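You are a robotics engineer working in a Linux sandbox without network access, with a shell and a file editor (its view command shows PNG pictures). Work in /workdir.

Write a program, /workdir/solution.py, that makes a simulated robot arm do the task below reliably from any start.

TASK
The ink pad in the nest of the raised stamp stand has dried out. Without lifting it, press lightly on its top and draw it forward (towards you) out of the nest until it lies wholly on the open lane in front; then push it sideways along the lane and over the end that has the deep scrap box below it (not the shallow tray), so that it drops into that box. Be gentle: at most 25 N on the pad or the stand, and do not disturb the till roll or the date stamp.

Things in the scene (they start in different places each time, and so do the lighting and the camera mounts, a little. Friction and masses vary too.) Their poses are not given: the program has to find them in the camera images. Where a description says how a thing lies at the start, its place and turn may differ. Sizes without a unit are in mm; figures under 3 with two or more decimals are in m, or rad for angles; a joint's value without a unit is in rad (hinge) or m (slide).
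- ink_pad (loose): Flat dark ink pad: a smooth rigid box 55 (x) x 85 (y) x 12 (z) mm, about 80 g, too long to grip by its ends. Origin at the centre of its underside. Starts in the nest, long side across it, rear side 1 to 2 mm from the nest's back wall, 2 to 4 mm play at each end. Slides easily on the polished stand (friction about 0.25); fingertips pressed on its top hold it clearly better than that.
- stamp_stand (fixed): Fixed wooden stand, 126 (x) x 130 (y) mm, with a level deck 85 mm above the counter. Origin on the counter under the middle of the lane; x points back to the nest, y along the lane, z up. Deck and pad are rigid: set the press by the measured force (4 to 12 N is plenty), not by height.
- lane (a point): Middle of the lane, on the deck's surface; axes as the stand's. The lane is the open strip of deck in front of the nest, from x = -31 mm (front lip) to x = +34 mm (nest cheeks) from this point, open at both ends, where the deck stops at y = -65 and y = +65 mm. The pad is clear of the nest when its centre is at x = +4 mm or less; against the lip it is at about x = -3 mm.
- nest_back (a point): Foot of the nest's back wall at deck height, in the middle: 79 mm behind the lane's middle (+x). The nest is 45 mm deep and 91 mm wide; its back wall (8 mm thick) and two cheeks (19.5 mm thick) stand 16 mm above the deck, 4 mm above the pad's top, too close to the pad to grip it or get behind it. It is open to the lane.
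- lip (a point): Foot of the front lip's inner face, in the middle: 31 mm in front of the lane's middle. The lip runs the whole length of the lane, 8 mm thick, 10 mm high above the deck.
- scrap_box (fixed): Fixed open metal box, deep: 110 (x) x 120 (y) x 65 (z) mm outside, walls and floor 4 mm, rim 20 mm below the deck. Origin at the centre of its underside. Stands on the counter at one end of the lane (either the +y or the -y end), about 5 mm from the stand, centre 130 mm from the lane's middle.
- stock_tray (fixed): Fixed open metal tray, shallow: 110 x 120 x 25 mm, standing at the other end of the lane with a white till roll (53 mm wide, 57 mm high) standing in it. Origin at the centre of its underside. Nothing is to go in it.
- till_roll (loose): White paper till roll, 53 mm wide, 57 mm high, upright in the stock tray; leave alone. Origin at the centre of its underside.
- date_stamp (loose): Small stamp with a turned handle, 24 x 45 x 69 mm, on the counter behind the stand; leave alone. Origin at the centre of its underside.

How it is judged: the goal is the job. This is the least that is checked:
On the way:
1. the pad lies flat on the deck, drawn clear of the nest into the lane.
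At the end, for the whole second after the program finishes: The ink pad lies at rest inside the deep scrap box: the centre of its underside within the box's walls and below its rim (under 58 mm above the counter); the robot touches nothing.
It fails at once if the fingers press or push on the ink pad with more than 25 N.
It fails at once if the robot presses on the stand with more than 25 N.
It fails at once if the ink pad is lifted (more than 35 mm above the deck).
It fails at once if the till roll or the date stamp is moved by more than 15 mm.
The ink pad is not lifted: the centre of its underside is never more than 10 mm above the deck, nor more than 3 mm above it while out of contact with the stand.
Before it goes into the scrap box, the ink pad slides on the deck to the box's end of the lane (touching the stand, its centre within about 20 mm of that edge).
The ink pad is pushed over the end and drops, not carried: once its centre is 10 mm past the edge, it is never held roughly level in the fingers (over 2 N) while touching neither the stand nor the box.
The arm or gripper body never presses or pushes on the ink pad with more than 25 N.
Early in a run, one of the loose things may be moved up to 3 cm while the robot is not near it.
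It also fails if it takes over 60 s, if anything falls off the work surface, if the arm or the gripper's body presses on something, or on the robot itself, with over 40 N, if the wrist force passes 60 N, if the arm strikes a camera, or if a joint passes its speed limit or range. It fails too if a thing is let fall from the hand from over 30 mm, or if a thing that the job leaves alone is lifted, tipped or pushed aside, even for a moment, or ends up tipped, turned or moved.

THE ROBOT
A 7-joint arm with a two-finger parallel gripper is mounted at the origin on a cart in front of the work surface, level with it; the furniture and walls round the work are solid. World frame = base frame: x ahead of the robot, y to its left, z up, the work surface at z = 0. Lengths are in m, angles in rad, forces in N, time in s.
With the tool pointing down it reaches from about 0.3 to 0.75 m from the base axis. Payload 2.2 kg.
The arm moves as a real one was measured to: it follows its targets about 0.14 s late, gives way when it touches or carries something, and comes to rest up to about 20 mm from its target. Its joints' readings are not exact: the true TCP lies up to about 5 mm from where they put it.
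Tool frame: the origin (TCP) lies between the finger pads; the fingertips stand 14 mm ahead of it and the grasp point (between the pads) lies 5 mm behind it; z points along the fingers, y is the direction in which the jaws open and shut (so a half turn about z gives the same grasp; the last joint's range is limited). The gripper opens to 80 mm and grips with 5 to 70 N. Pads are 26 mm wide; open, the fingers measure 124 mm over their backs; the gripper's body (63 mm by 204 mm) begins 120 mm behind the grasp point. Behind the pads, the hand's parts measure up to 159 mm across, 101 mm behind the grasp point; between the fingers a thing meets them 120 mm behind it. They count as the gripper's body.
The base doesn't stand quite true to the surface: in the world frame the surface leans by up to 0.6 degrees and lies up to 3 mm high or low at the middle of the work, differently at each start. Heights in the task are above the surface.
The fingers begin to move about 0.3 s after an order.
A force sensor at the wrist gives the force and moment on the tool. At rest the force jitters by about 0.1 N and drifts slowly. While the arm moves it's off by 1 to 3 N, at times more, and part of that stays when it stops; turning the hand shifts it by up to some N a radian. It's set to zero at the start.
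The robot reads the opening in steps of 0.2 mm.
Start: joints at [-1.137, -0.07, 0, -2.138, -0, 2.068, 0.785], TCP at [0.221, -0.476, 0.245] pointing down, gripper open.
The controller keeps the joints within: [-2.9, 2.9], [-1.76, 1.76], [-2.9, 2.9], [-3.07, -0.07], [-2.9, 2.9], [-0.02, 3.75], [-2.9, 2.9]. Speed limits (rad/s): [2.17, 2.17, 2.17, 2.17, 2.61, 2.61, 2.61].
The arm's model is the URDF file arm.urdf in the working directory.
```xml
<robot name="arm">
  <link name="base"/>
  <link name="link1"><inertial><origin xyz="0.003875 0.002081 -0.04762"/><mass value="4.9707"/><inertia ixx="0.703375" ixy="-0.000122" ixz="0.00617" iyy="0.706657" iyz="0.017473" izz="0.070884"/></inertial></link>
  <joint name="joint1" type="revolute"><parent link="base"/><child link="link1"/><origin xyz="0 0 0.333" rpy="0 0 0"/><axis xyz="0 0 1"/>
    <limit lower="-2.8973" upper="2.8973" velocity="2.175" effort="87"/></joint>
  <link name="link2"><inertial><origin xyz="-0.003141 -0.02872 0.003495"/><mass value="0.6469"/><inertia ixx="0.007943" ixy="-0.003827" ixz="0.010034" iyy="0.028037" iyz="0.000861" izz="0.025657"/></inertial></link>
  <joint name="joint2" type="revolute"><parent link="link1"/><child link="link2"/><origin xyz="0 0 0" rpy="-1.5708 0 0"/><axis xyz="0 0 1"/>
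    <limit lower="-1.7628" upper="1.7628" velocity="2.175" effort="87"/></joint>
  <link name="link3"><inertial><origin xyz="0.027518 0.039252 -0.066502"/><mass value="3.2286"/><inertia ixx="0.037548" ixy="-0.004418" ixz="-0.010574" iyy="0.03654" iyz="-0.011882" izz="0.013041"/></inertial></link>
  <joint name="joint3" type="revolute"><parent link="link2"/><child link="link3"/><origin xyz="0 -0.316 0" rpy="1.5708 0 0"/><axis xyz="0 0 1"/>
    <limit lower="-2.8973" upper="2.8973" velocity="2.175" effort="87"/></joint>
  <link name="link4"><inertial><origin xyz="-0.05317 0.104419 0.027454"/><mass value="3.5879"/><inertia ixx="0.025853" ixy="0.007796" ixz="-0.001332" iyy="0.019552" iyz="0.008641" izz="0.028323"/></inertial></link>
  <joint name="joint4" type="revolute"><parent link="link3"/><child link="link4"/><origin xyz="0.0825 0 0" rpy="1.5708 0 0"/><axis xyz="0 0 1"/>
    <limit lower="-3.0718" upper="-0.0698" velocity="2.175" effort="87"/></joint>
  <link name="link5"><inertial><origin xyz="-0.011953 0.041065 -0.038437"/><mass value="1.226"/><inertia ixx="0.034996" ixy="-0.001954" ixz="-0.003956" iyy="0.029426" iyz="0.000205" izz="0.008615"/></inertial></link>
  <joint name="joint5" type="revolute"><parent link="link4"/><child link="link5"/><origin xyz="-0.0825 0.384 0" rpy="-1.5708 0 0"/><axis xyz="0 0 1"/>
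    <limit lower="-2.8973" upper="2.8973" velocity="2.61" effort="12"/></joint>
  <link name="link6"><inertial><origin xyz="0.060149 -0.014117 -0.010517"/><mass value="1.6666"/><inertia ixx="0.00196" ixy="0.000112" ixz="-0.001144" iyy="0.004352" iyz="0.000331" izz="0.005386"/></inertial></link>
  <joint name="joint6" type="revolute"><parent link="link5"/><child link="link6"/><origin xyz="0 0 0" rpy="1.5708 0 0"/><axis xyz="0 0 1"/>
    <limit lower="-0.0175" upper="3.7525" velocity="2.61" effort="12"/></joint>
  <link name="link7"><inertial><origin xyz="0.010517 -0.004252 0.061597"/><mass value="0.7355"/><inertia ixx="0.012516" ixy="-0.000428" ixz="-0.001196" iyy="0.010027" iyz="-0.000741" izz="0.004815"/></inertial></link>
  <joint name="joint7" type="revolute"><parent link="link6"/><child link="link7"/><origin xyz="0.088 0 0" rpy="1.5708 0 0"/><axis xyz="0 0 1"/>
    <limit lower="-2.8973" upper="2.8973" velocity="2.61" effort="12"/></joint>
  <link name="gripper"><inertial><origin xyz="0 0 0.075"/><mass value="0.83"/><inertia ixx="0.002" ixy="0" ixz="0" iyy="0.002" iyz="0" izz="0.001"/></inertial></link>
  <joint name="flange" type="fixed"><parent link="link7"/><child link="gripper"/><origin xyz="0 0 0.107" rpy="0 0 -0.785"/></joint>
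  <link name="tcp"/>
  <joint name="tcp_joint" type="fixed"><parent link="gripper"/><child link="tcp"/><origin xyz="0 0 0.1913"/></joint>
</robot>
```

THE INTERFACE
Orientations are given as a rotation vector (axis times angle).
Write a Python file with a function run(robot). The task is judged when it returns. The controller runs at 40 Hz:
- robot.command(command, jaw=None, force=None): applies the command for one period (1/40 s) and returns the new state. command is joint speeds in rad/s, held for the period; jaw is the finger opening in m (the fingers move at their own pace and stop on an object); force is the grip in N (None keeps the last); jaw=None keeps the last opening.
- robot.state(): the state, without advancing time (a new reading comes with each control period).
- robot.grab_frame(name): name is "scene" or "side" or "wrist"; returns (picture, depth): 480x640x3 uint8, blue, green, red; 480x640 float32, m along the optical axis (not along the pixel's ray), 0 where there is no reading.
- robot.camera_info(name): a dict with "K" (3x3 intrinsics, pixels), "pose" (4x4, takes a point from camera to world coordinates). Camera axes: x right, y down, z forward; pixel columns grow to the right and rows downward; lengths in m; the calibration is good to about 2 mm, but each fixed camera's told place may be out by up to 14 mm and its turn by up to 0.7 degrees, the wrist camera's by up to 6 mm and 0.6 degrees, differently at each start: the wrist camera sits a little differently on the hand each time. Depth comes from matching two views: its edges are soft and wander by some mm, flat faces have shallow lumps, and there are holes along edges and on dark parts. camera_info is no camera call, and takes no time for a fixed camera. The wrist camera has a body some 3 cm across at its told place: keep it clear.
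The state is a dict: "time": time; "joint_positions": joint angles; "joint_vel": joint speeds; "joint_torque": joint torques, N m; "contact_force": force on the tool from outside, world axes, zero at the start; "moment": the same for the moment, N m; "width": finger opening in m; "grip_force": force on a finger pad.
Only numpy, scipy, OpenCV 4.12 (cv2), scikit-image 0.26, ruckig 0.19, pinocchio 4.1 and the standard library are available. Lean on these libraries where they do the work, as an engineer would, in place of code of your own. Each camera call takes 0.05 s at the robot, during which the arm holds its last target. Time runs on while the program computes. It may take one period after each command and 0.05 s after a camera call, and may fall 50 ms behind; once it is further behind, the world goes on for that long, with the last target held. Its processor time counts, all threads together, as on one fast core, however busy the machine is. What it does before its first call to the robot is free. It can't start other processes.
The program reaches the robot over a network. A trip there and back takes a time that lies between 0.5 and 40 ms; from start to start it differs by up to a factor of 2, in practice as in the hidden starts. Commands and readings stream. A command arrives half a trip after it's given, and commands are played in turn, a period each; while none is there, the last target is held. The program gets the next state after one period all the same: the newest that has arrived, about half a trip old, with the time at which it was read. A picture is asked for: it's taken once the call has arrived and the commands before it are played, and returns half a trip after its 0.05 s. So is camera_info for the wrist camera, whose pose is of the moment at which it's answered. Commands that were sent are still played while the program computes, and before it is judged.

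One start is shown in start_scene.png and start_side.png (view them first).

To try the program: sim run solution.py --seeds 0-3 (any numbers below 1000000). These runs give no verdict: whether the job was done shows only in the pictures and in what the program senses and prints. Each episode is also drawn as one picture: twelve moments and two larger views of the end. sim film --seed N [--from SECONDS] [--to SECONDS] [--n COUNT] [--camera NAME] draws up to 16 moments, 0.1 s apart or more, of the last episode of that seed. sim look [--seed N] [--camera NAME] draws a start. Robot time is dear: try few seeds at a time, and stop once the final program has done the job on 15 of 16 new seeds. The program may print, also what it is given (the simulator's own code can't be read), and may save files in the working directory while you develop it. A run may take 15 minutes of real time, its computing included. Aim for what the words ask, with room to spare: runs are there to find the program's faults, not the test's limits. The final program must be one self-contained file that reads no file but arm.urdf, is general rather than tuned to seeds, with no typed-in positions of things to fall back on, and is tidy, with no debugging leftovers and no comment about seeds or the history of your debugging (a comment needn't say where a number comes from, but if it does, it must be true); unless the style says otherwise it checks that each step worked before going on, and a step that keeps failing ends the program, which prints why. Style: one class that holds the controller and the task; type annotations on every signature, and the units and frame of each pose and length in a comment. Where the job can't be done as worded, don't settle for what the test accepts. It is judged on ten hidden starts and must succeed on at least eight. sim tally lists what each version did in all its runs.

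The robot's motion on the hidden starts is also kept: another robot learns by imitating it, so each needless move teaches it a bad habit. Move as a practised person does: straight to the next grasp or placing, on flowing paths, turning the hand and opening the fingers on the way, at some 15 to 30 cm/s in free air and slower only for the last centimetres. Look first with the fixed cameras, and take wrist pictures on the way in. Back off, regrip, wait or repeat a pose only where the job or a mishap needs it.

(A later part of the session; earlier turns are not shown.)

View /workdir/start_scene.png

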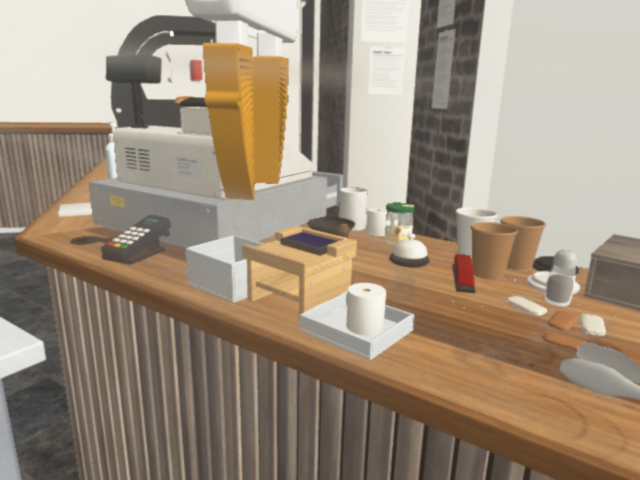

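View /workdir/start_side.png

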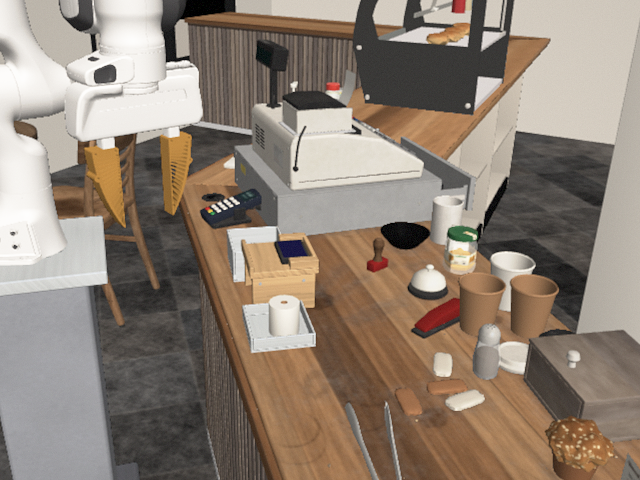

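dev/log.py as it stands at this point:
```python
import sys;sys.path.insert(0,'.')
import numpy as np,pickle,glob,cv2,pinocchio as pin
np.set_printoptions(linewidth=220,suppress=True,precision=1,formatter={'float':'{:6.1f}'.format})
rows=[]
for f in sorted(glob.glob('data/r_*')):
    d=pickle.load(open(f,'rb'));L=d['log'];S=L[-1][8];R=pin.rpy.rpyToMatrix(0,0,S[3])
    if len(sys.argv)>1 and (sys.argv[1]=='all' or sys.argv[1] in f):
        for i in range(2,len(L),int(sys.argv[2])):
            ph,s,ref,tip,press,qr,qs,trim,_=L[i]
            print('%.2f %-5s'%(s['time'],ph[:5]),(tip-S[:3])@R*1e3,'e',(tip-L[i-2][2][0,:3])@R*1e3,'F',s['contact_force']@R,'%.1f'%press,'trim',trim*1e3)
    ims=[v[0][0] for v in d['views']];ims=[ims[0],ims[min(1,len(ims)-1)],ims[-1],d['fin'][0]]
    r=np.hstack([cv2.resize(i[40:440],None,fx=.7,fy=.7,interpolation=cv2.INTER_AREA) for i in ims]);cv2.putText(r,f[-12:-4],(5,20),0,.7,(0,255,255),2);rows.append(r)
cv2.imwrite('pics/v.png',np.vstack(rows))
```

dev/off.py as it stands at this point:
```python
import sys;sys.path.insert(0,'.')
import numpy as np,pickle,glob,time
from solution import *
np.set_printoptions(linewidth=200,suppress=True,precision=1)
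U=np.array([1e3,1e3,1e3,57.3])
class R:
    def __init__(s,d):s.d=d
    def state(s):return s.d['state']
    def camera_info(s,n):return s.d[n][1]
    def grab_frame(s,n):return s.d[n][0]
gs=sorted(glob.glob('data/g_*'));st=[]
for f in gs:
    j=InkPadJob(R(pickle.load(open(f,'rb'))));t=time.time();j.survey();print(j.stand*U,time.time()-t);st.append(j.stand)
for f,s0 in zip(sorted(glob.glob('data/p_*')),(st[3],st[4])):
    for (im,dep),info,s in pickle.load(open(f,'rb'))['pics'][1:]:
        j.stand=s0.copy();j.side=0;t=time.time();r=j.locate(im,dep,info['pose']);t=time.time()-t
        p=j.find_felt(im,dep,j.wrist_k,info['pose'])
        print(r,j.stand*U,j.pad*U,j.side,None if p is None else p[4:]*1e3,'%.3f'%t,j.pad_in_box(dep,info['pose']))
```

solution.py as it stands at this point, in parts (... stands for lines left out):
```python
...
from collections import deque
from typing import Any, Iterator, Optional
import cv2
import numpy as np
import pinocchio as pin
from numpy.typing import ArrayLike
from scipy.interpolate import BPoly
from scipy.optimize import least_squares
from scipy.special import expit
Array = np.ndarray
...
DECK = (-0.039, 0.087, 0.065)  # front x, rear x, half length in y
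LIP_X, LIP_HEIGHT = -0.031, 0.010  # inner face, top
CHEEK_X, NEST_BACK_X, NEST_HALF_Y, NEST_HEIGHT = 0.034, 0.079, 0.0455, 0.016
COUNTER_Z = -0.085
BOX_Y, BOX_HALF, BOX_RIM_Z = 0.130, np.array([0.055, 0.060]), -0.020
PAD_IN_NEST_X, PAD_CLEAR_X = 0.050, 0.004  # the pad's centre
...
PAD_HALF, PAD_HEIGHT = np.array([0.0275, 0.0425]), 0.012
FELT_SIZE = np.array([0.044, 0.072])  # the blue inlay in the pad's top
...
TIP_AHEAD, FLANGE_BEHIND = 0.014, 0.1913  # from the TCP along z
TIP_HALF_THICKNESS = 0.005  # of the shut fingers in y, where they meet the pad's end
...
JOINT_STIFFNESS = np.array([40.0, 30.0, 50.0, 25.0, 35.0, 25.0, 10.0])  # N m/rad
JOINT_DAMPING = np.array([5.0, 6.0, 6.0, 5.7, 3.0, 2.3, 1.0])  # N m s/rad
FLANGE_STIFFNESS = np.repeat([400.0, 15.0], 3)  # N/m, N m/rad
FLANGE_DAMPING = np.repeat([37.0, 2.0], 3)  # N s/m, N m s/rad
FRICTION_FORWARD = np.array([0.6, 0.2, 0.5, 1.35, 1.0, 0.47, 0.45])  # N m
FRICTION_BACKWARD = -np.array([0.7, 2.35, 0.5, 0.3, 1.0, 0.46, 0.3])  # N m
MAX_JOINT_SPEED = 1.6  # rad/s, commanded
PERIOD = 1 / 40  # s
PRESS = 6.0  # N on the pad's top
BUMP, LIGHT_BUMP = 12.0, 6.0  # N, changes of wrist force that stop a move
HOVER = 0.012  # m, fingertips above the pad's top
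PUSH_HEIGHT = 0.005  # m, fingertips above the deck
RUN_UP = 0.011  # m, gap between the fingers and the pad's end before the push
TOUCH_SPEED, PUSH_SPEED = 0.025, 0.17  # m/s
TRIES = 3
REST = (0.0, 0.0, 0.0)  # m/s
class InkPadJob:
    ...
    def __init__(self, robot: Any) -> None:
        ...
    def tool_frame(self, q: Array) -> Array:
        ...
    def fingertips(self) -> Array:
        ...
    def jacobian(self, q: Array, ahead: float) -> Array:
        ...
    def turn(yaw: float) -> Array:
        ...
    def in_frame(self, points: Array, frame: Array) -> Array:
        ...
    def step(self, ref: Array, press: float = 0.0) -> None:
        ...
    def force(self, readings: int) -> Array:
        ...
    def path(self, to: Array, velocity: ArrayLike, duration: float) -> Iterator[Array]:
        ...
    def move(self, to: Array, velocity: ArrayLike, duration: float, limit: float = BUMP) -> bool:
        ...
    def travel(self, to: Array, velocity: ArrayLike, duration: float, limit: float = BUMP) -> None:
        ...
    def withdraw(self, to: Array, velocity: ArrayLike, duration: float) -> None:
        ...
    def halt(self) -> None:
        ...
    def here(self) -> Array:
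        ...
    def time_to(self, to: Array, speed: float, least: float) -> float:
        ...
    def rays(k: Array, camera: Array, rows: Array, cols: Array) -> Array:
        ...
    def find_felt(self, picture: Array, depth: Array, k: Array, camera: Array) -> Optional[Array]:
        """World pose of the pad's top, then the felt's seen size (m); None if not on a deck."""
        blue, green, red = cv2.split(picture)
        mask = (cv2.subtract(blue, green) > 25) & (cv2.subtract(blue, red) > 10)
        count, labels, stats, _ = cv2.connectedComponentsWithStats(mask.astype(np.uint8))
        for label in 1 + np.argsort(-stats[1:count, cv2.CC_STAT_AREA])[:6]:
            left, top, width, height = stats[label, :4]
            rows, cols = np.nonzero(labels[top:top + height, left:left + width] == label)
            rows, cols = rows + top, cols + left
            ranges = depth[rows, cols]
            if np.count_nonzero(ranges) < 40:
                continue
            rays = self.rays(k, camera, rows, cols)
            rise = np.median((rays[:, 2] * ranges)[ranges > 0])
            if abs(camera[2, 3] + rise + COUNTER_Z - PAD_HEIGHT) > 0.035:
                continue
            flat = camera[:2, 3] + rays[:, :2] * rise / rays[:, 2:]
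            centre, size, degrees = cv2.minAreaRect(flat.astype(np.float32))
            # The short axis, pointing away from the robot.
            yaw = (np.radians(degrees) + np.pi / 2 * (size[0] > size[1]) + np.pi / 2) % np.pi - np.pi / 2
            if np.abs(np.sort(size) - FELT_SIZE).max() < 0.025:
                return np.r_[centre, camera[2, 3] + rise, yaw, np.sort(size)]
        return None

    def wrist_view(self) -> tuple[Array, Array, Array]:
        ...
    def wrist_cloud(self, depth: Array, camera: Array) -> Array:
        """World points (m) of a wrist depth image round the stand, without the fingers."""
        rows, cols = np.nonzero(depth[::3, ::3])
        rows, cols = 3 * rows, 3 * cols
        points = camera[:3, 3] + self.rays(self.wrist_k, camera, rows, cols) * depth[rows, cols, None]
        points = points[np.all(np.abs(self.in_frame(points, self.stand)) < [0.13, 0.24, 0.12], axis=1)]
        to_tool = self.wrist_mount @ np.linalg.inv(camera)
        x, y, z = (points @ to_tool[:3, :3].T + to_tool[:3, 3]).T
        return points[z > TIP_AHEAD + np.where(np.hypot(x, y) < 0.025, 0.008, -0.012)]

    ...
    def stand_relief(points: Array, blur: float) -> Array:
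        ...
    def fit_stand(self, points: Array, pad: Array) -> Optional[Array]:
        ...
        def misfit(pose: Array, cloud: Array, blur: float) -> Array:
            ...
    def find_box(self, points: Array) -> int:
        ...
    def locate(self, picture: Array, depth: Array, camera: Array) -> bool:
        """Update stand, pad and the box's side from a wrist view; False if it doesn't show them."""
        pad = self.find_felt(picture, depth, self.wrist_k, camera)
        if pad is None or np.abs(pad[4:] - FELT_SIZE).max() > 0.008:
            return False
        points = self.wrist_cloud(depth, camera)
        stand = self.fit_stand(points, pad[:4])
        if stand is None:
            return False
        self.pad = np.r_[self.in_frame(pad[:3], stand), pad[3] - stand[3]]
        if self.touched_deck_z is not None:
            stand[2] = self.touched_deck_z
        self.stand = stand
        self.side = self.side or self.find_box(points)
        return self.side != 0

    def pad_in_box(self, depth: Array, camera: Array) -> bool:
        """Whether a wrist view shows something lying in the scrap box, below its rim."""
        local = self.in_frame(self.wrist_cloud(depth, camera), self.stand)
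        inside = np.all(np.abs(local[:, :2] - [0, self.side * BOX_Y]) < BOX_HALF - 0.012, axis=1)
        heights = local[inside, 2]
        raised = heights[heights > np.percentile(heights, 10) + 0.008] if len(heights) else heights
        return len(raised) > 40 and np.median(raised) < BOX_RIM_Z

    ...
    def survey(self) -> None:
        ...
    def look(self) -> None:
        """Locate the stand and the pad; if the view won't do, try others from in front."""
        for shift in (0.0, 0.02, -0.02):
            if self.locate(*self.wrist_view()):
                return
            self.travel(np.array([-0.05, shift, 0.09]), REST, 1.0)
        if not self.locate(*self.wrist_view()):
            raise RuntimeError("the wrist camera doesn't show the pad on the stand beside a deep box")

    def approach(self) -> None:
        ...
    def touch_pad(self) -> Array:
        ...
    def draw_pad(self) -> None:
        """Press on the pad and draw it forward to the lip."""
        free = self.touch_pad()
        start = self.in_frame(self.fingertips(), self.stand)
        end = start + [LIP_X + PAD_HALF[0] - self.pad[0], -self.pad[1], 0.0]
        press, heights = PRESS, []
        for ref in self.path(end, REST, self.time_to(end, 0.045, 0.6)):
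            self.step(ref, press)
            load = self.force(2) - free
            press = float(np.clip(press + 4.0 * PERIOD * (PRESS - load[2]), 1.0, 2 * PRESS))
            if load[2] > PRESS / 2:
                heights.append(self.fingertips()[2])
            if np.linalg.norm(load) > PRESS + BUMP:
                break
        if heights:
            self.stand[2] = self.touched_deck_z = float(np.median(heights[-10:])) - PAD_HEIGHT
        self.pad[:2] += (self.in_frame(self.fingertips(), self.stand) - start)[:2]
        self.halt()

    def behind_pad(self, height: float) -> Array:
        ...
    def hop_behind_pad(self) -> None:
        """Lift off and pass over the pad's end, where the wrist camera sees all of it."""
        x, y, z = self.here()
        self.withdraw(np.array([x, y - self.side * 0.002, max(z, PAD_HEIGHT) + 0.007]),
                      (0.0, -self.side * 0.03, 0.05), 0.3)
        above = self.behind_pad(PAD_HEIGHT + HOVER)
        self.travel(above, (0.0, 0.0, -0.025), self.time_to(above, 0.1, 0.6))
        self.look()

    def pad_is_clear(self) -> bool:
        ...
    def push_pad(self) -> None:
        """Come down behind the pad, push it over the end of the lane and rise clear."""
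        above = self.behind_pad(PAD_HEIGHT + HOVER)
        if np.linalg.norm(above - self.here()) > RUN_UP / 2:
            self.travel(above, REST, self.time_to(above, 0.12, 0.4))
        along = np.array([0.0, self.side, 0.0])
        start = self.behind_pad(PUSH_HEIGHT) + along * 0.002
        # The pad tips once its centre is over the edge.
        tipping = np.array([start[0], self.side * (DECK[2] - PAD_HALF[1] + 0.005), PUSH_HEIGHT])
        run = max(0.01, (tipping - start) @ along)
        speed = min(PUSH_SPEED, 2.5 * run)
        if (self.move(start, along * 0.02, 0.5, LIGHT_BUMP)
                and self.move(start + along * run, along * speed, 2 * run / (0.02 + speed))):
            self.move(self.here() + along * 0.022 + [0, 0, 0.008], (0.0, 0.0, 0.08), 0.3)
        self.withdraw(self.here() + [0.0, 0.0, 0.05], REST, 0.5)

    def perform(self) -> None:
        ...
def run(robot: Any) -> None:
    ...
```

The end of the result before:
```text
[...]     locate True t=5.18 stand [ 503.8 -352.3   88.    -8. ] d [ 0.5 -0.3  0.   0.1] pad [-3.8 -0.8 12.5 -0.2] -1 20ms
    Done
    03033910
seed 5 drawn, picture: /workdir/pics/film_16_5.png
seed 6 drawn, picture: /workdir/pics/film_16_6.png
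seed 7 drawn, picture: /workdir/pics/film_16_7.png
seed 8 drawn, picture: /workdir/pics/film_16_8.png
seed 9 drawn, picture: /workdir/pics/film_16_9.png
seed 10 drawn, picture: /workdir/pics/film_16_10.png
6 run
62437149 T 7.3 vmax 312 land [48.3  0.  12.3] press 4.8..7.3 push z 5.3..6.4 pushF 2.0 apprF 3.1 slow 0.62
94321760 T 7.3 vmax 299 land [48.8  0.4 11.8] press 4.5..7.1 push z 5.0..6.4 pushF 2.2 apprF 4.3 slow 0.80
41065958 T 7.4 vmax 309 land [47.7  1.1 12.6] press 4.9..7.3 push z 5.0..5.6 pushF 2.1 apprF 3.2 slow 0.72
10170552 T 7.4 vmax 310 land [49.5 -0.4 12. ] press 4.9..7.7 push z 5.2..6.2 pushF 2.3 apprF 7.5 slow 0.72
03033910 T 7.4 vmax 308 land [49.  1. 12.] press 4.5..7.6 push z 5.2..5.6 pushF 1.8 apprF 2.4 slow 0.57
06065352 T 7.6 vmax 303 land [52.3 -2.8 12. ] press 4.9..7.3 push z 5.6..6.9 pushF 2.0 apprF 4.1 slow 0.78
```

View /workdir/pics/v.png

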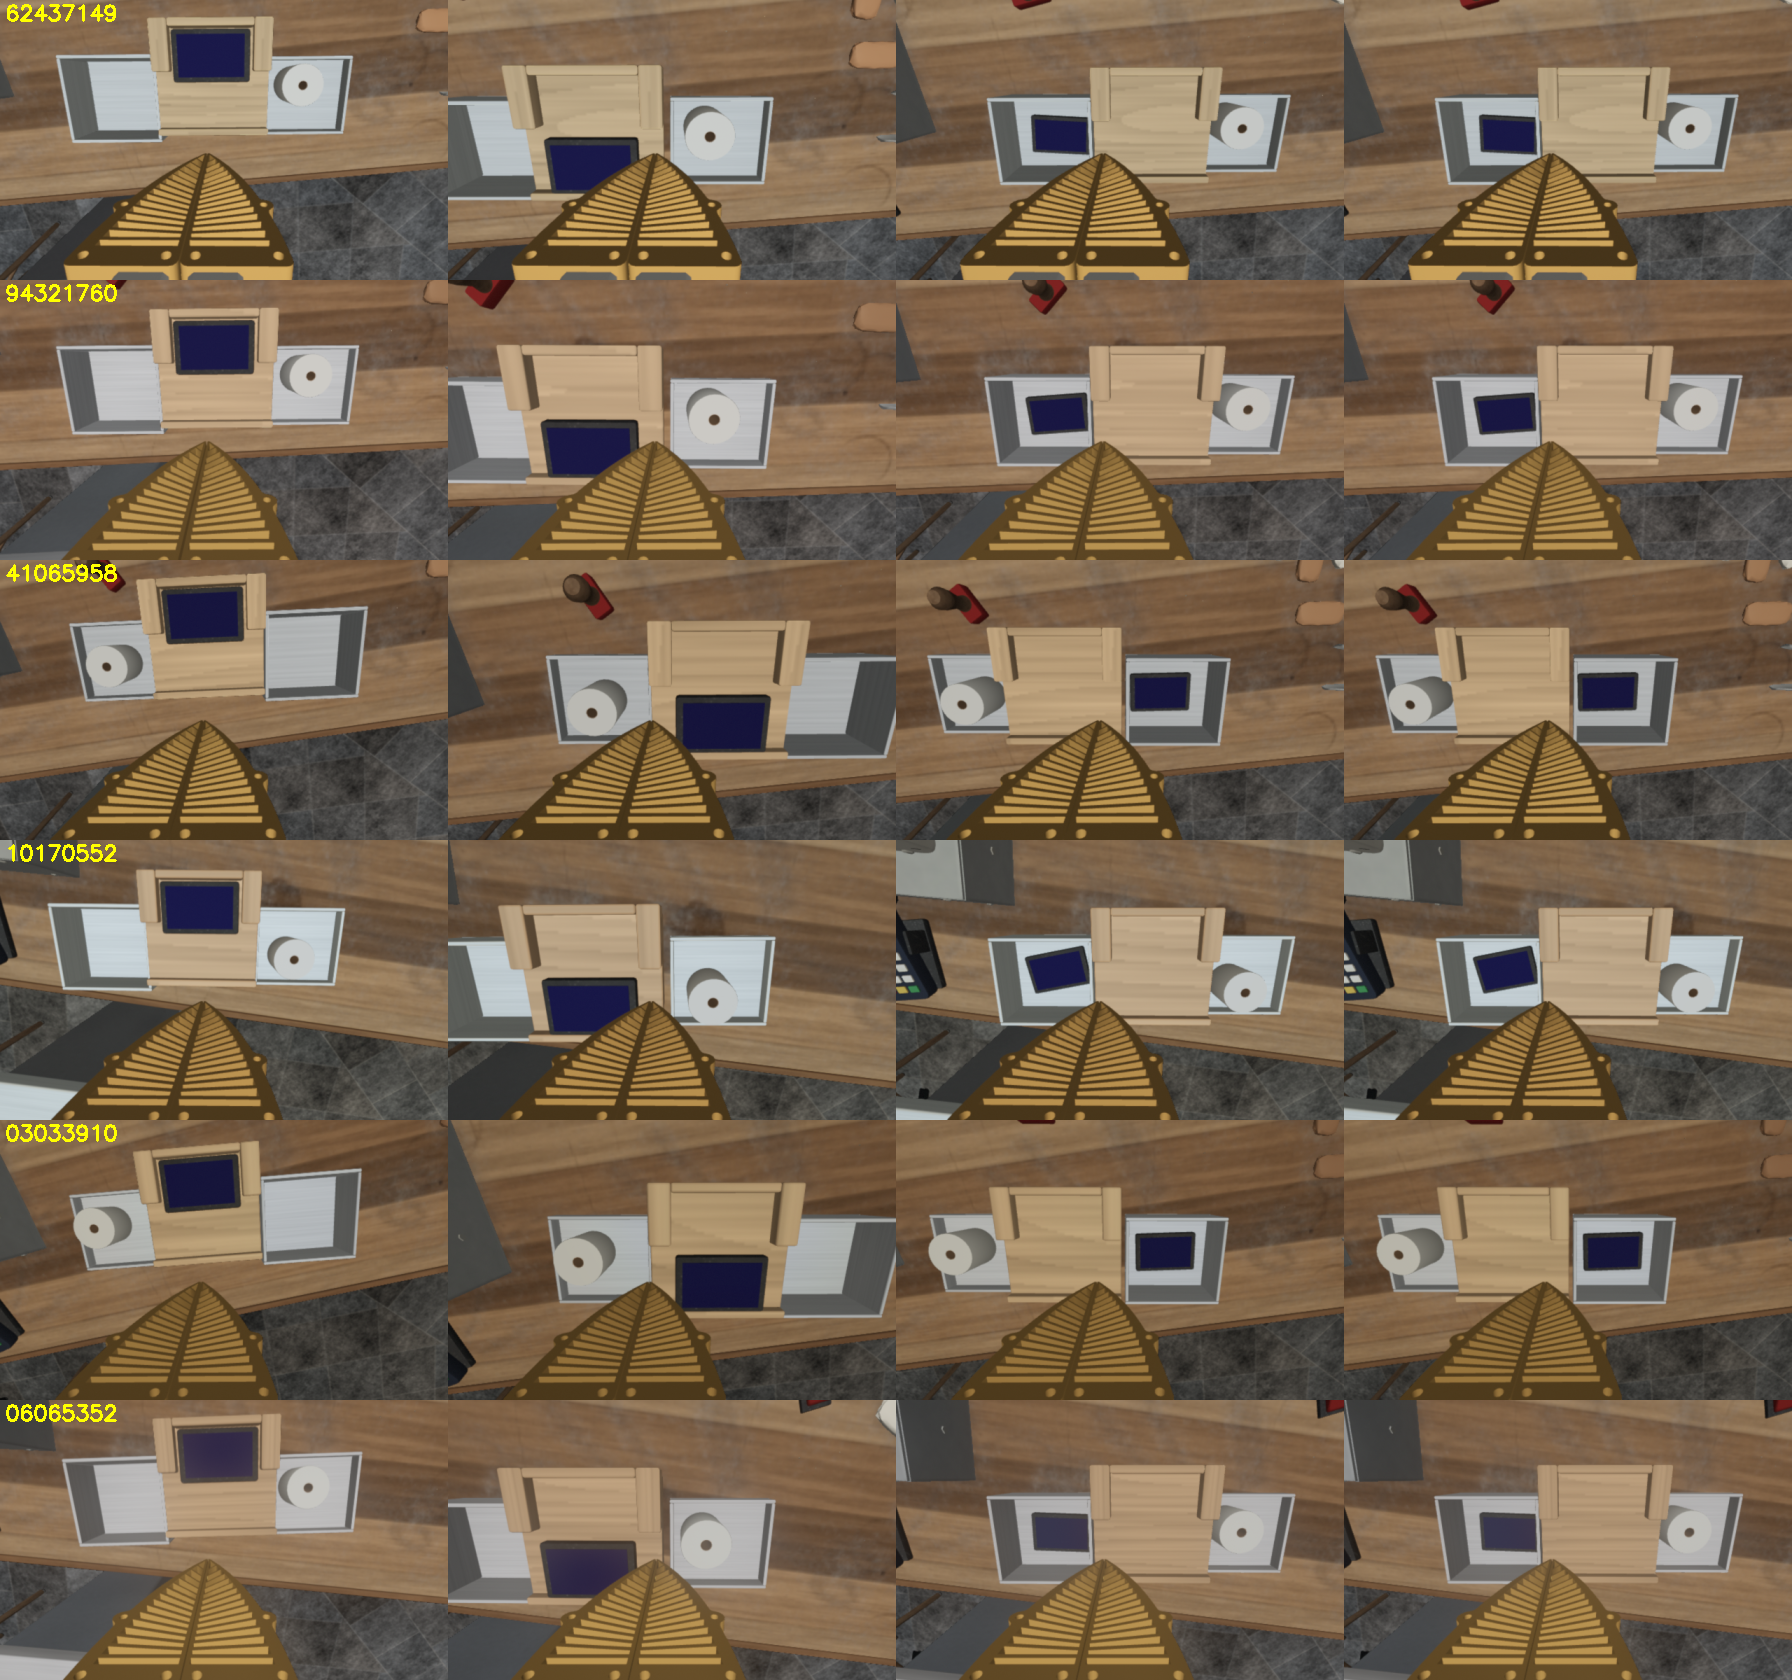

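```bash
cd /workdir; cat > dev/col.py <<'E'
import numpy as np,pickle,glob,cv2
ims=[]
for f in sorted(glob.glob('data/r_*')+glob.glob('data/old/r_*')):
    d=pickle.load(open(f,'rb'))
    for v in d['views'][:2]: ims.append((f[-12:-4],v[0][0]))
for f in sorted(glob.glob('data/g_*')):
    d=pickle.load(open(f,'rb'))
    for n in('scene','side'): ims.append((n,d[n][0][0]))
out=[]
for n,im in ims:
    b,g,r=cv2.split(im.astype(np.int16));p=b-2*g+r
    m=((p>25)&(b-g>8)&(g<130)).astype(np.uint8);N,L,S,C=cv2.connectedComponentsWithStats(m);o=1+np.argsort(-S[1:,4]);k=cv2.erode((L==o[0]).astype(np.uint8),np.ones((3,3)))>0
    ring=(cv2.dilate(k.astype(np.uint8),np.ones((11,11)))>0)&~(cv2.dilate(k.astype(np.uint8),np.ones((7,7)))>0)
    print(n,S[o[:3],4],np.median(im[k],0),'b-g',np.percentile((b-g)[k],[2,50]),'b-r',np.percentile((b-r)[k],[2,50]),'p',np.percentile(p[k],[2,50]),'ring p',np.percentile(p[ring],[50,98]),np.percentile((b-g)[ring],[50,98]))
E
python3 dev/col.py; sim film --seed 8 --from 6.0 --to 7.2 --n 12 --camera scene
```

```text
95153369 [5774] [74. 28. 31.] b-g [45. 46.] b-r [43. 44.] p [46. 48.] ring p [-2.  0.] [-3. -1.]
95153369 [7143] [69. 26. 27.] b-g [41. 43.] b-r [40. 41.] p [42. 45.] ring p [-2.  0.] [-3. -2.]
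53464496 [6028] [70. 32. 36.] b-g [32. 39.] b-r [25. 34.] p [38. 43.] ring p [0. 2.] [-3. -1.]
53464496 [6685] [69. 36. 42.] b-g [29. 33.] b-r [21. 27.] p [35. 39.] ring p [0. 2.] [-4. -3.]
62437149 [5968] [73. 25. 26.] b-g [47. 48.] b-r [46. 47.] p [47. 49.] ring p [0. 2.] [0. 2.]
62437149 [5893] [72. 24. 25.] b-g [46. 48.] b-r [45. 47.] p [46. 49.] ring p [-1.  2.] [0. 2.]
94321760 [6193] [70. 24. 26.] b-g [44. 46.] b-r [42. 43.] p [45. 48.] ring p [1. 3.] [-1.  0.]
94321760 [6821] [68. 23. 25.] b-g [43. 45.] b-r [41. 43.] p [44. 47.] ring p [0. 2.] [-1.  0.]
41065958 [6210] [62. 21. 22.] b-g [39. 41.] b-r [38. 39.] p [40. 43.] ring p [-0.5  1. ] [-1.  0.]
41065958 [7328] [59. 19. 21.] b-g [38. 40.] b-r [36. 38.] p [39. 41.] ring p [-1.  2.] [-2.  0.]
10170552 [5835] [74. 24. 25.] b-g [47. 49.] b-r [47. 49.] p [47. 50.] ring p [-2.  0.] [0. 1.]
10170552 [6469] [70. 23. 23.] b-g [46. 47.] b-r [45. 47.] p [45. 48.] ring p [-2.  1.] [0. 2.]
03033910 [5885] [58. 20. 22.] b-g [36. 37.] b-r [35. 36.] p [36. 39.] ring p [-2.  1.] [-3. -2.]
03033910 [7064] [54. 19. 20.] b-g [34. 36.] b-r [32. 34.] p [34. 37.] ring p [-2.  1.] [-3. -2.]
06065352 [6061] [72. 44. 54.] b-g [22. 27.] b-r [12. 18.] p [32. 36.] ring p [2. 4.] [-5. -3.]
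06065352 [6438] [68. 40. 49.] b-g [22. 28.] b-r [11. 19.] p [31. 36.] ring p [1. 3.] [-5. -2.]
scene [261   1   1] [93. 35. 39.] b-g [52.1 58. ] b-r [46. 55.] p [57.1 62. ] ring p [-10.5    9.24] [-51.   0.]
side [331   1   1] [88. 34. 37.] b-g [50. 54.] b-r [47. 50.] p [50.6 58. ] ring p [-9.5   5.22] [-54.5    3.22]
scene [284] [109.  64.  75.] b-g [41. 45.] b-r [30. 34.] p [52. 56.] ring p [ 0.5 16. ] [-41.5   -1.04]
side [381   1   1] [93. 36. 38.] b-g [54. 57.] b-r [51.92 55.  ] p [54.92 60.  ] ring p [1.   9.54] [-36.     3.54]
scene [280   3   2] [95. 33. 37.] b-g [54.44 61.  ] b-r [49. 58.] p [59.44 65.  ] ring p [-9.   13.98] [-47.5   1. ]
side [385   2   1] [101.  38.  40.] b-g [59. 63.] b-r [57. 60.] p [59.9 65. ] ring p [-6. 10.] [-47.     4.46]
scene [331   4] [104.  38.  41.] b-g [59. 66.] b-r [52.24 63.  ] p [63.24 69.  ] ring p [-11.5    9.48] [-49.   1.]
side [373   1   1] [90. 35. 37.] b-g [51.5 55. ] b-r [50. 53.] p [51. 57.] ring p [-5.  6.] [-43.5    5.14]
scene [325   8   1] [107.  36.  39.] b-g [58.14 71.  ] b-r [51.28 68.  ] p [66. 73.] ring p [-11.    6.5] [-41.    0.5]
side [424   2   2] [93. 32. 34.] b-g [57. 61.] b-r [55. 59.] p [56. 63.] ring p [-6.    5.14] [-40.5   4. ]
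scene [351   2] [109.  61.  74.] b-g [42.62 48.  ] b-r [29.62 35.  ] p [55. 60.] ring p [-4.  9.] [-45.  -5.]
side [430   1   1] [99. 58. 69.] b-g [38. 41.] b-r [27. 29.] p [47. 52.] ring p [ 0.   10.38] [-36.    -1.62]
picture: /workdir/pics/part_0_8.png
```

View /workdir/pics/part_0_8.png

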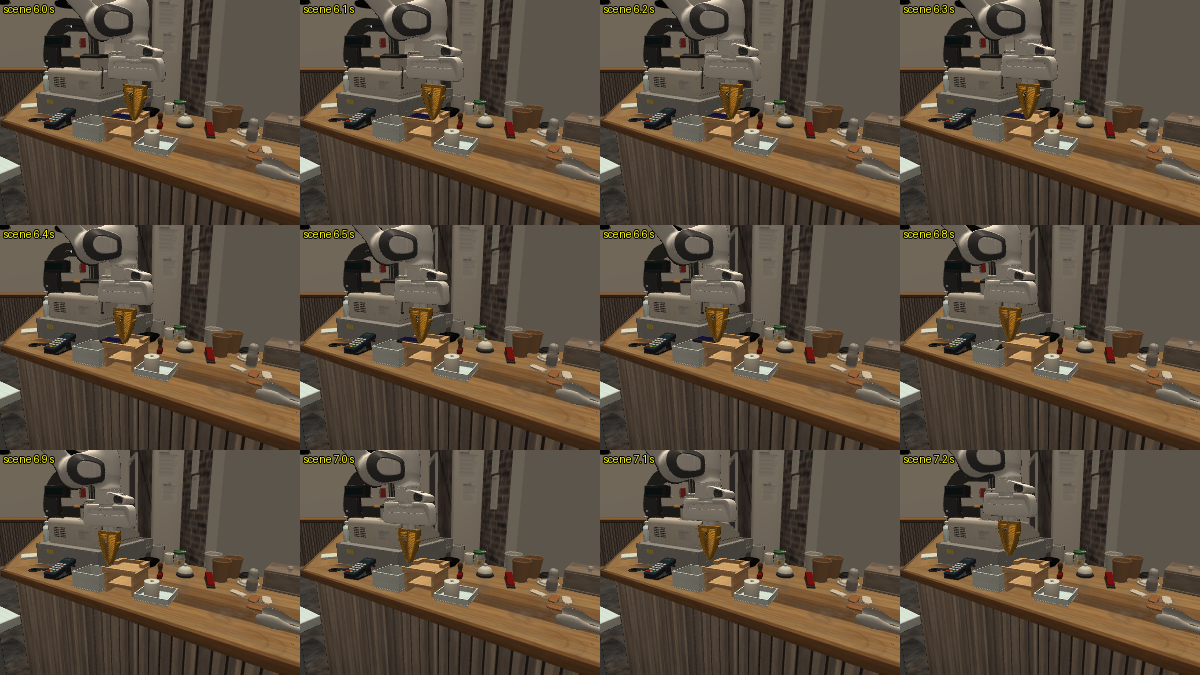

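```bash
cd /workdir; python3 - <<'E'
s=open('solution.py').read()
def rep(a,b):
    global s
    assert s.count(a)==1,a
    s=s.replace(a,b)
rep("""        blue, green, red = cv2.split(picture)
        mask = (cv2.subtract(blue, green) > 25) & (cv2.subtract(blue, red) > 10)
""","""        blue, green, red = cv2.split(picture.astype(np.int16))
        mask = (blue - 2 * green + red > 18) & (blue - green > 4)  # holds under warm glare too
""")
rep('"""World pose of the pad\'s top, then the felt\'s seen size (m); None if not on a deck."""',
'''"""World pose of the pad's top and the felt's size (m); None if none is seen at deck height.

        Depth is in m, k in pixels, and camera is camera to world (4x4, m).
        """''')
rep("where the wrist camera sees all of it.","and look at where it now lies.")
rep('''"""Update stand, pad and the box's side from a wrist view; False if it doesn't show them."""''','''"""Update stand, pad and box side from what wrist_view gives; False if they aren't seen."""''')
rep('''"""Whether a wrist view shows something lying in the scrap box, below its rim."""''','''"""Whether what wrist_view gives shows something lying in the scrap box, below its rim."""''')
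rep('''"""World points (m) of a wrist depth image round the stand, without the fingers."""''','''"""World points (m) round the stand from what wrist_view gives, without the fingers."""''')
rep("for shift in (0.0, 0.02, -0.02):","for shift in (0.0, 0.02, -0.02):  # m, stand y")
rep("""        end = start + [LIP_X + PAD_HALF[0] - self.pad[0], -self.pad[1], 0.0]
        press, heights = PRESS, []
""","""        end = start + [LIP_X + PAD_HALF[0] - self.pad[0], -self.pad[1], 0.0]  # m, stand
        press, heights = PRESS, []  # N; m, world z of the fingertips while they press
""")
rep("        start = self.in_frame(self.fingertips(), self.stand)\n","        start = self.in_frame(self.fingertips(), self.stand)  # m, stand\n")
rep("        x, y, z = self.here()\n","        x, y, z = self.here()  # m, stand\n")
rep('''rise clear."""
''','''rise clear.

        Points are in m and velocities in m/s, in the stand frame.
        """
''')
rep("        x, y, z = (points @ to_tool[:3, :3].T + to_tool[:3, 3]).T\n","        x, y, z = (points @ to_tool[:3, :3].T + to_tool[:3, 3]).T  # m, tool\n")
rep("        run = max(0.01, (tipping - start) @ along)\n        speed = min(PUSH_SPEED, 2.5 * run)\n","        stroke = max(0.01, (tipping - start) @ along)\n        speed = min(PUSH_SPEED, 2.5 * stroke)  # brisk, so that the pad clears the box's near wall\n")
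rep("along * run, along * speed, 2 * run /","along * stroke, along * speed, 2 * stroke /")
open('solution.py','w').write(s)
E
python3 dev/off.py
cat > dev/off2.py <<'E'
import sys;sys.path.insert(0,'.')
exec(open('dev/off.py').read().split('for f in gs')[0])
j=InkPadJob(R(pickle.load(open(gs[0],'rb'))))
for f in sorted(glob.glob('data/r_*')):
    d=pickle.load(open(f,'rb'))
    for v,st,n,side in d['views']:
        j.stand=st.copy();j.side=side;r=j.locate(*v);p=j.find_felt(v[0],v[1],j.wrist_k,v[2])
        print(f[-12:-4],r,j.pad*U,None if p is None else p[4:]*1e3,j.side,j.pad_in_box(*v[1:]))
E
python3 dev/off2.py
cat > dev/fault.txt <<'E'

_d,_p,_l=Spy.draw_pad,Spy.push_pad,Spy.locate
C={'d':0,'p':0,'l':0}
def d(s):
    global LIP_X
    C['d']+=1;o=LIP_X
    if C['d']==1: LIP_X+=0.018
    _d(s);LIP_X=o
def p(s):
    C['p']+=1
    if C['p']==1: s.pad[1]+=s.side*0.03   # come down on top of the pad
    _p(s)
def l(s,*a):
    C['l']+=1
    return False if C['l']==1 else _l(s,*a)
Spy.draw_pad,Spy.push_pad,Spy.locate=d,p,l
E
mv data/r_* data/old; cat solution.py dev/wrap.txt dev/fault.txt > dev/f.py; sim run dev/f.py --seeds 9-10; python3 dev/log.py
```

View /workdir/pics/v.png

```text
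[ 476.4 -285.    85.    10.1] 0.00794672966003418
[ 464.4 -356.3   85.   -14. ] 0.005997896194458008
[ 478.2 -338.4   85.   -11.1] 0.0036406517028808594
[ 445.2 -336.2   85.     2. ] 0.0037584304809570312
[ 490.  -402.3   85.    -5.5] 0.0035657882690429688
[ 483.  -406.6   85.    -9.3] 0.0035910606384277344
True [ 442.7 -345.6   86.2    2.6] [49.6  0.6 12.7 -0.2] -1 [44.4 72.5] 0.026 False
True [ 442.7 -346.    87.5    2.6] [49.8  0.7 11.8 -0.1] -1 [44.1 72.2] 0.020 False
False [ 445.2 -336.2   85.     2. ] [49.8  0.7 11.8 -0.1] 0 [44.4 72.1] 0.014 False
True [ 442.4 -345.5   86.9    2.7] [13.5 -3.1 12.   0.8] -1 [44.1 72.3] 0.031 False
True [ 442.5 -345.8   86.8    2.7] [13.4 -2.9 12.   0.8] -1 [44.1 72.3] 0.024 False
True [ 443.1 -345.6   86.7    2.6] [13.1 -3.2 12.   0.8] -1 [44.3 72.3] 0.025 False
True [ 495.3 -399.3   86.9   -9.6] [49.7 -0.4 12.1  0.1] -1 [44. 72.] 0.019 False
True [ 495.2 -399.7   87.8   -9.6] [50.2 -0.5 11.5  0. ] -1 [44.2 71.9] 0.019 False
True [ 495.3 -400.    87.7   -9.5] [50.2 -0.3 11.5  0.1] -1 [44.3 72. ] 0.020 False
True [ 495.4 -399.1   86.7   -9.7] [18.2 -4.6 12.5  7.4] -1 [44.2 71.9] 0.024 False
True [ 495.6 -399.4   86.8   -9.4] [17.8 -4.6 12.5  7.2] -1 [44.1 71.9] 0.026 False
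True [ 496.1 -398.9   87.    -9.6] [18.  -4.8 12.4  7.6] -1 [44.1 72.1] 0.026 False
62437149 True [49.2 -0.  12.3 -0.2] [43.7 72.2] 1 False
62437149 True [-3.6 -0.3 12.1  0.3] [43.3 72. ] 1 False
62437149 False [-3.6 -0.3 12.1  0.3] None 1 True
94321760 True [49.4  0.6 12.1  0. ] [44.4 72.6] 1 False
94321760 True [-3.8 -0.6 12.6  0.4] [44.4 72.7] 1 False
94321760 False [-3.8 -0.6 12.6  0.4] None 1 True
41065958 True [49.7  0.4 12.3  0. ] [44.1 72.3] -1 False
41065958 True [-3.7 -0.2 12.2 -0.3] [43.8 72.1] -1 False
41065958 False [-3.7 -0.2 12.2 -0.3] None -1 True
10170552 True [49.7  0.3 12.2  1. ] [43.7 72.2] 1 False
10170552 True [-3.5 -0.3 12.4  0. ] [44.2 71.8] 1 False
10170552 False [-3.5 -0.3 12.4  0. ] None 1 True
03033910 True [49.9 -0.3 12.2 -0.2] [44.1 72.2] -1 False
03033910 True [-3.8 -0.8 12.5 -0.2] [43.5 72.2] -1 False
03033910 False [-3.8 -0.8 12.5 -0.2] None -1 True
06065352 True [50.3 -0.1 12.5  0.2] [44.1 71.8] 1 False
06065352 True [-3.2  0.5 12.1  0.1] [43.6 71.6] 1 False
06065352 False [-3.2  0.5 12.1  0.1] None 1 True
seed 9: ran (15.08 s)
  peaks (forces smoothed over 0.04 s; joint_speed as a share of its limit): {'wrist_N': 8.98, 'joint_speed': 0.44}
  printed:
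    locate True t=2.52 stand [ 485.5 -345.4   89.3    7.6] d [ 10.7 -11.1   4.3   1.3] pad [49.6 -0.6 12.3 -0. ] 1 24ms
    locate True t=6.11 stand [ 483.9 -345.1   85.8    7.5] d [-1.6  0.3  0.  -0.1] pad [14.  -0.5 12.   0.2] 1 20ms
    locate True t=8.88 stand [ 484.5 -344.5   85.8    7.4] d [ 0.6  0.6  0.  -0.1] pad [-1.9 -2.3 12.2  0.3] 1 32ms
    BUMP push_pad 9.7333
    locate True t=10.23 stand [ 484.8 -345.5   85.8    7.5] d [ 0.3 -1.   0.   0.1] pad [-1.8 -1.6 12.3 -0.1] 1 24ms
    Done
    48732064
seed 10: ran (14.79 s)
  peaks (forces smoothed over 0.04 s; joint_speed as a share of its limit): {'wrist_N': 12.86, 'joint_speed': 0.33}
  printed:
    locate True t=2.63 stand [ 503.6 -351.8   86.1   -8.2] d [ 3.9 -2.   1.1  2.2] pad [49.6 -0.6 12.2 -0.2] -1 20ms
    locate True t=5.83 stand [ 503.4 -352.4   87.9   -8. ] d [-0.2 -0.6  0.   0.1] pad [12.5  0.1 12.3  0.3] -1 32ms
    locate True t=8.66 stand [ 503.7 -352.2   88.    -8.2] d [ 0.4  0.2  0.  -0.2] pad [-2.7  0.2 12.5  1.2] -1 32ms
    BUMP push_pad 9.4583
    locate True t=9.96 stand [ 502.8 -352.4   88.    -8.1] d [-0.9 -0.2  0.   0.2] pad [-1.5 -0.3 12.6 -0.1] -1 20ms
    Done
    57337003
seed 9 drawn, picture: /workdir/pics/film_18_9.png
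seed 10 drawn, picture: /workdir/pics/film_18_10.png
2 run
```

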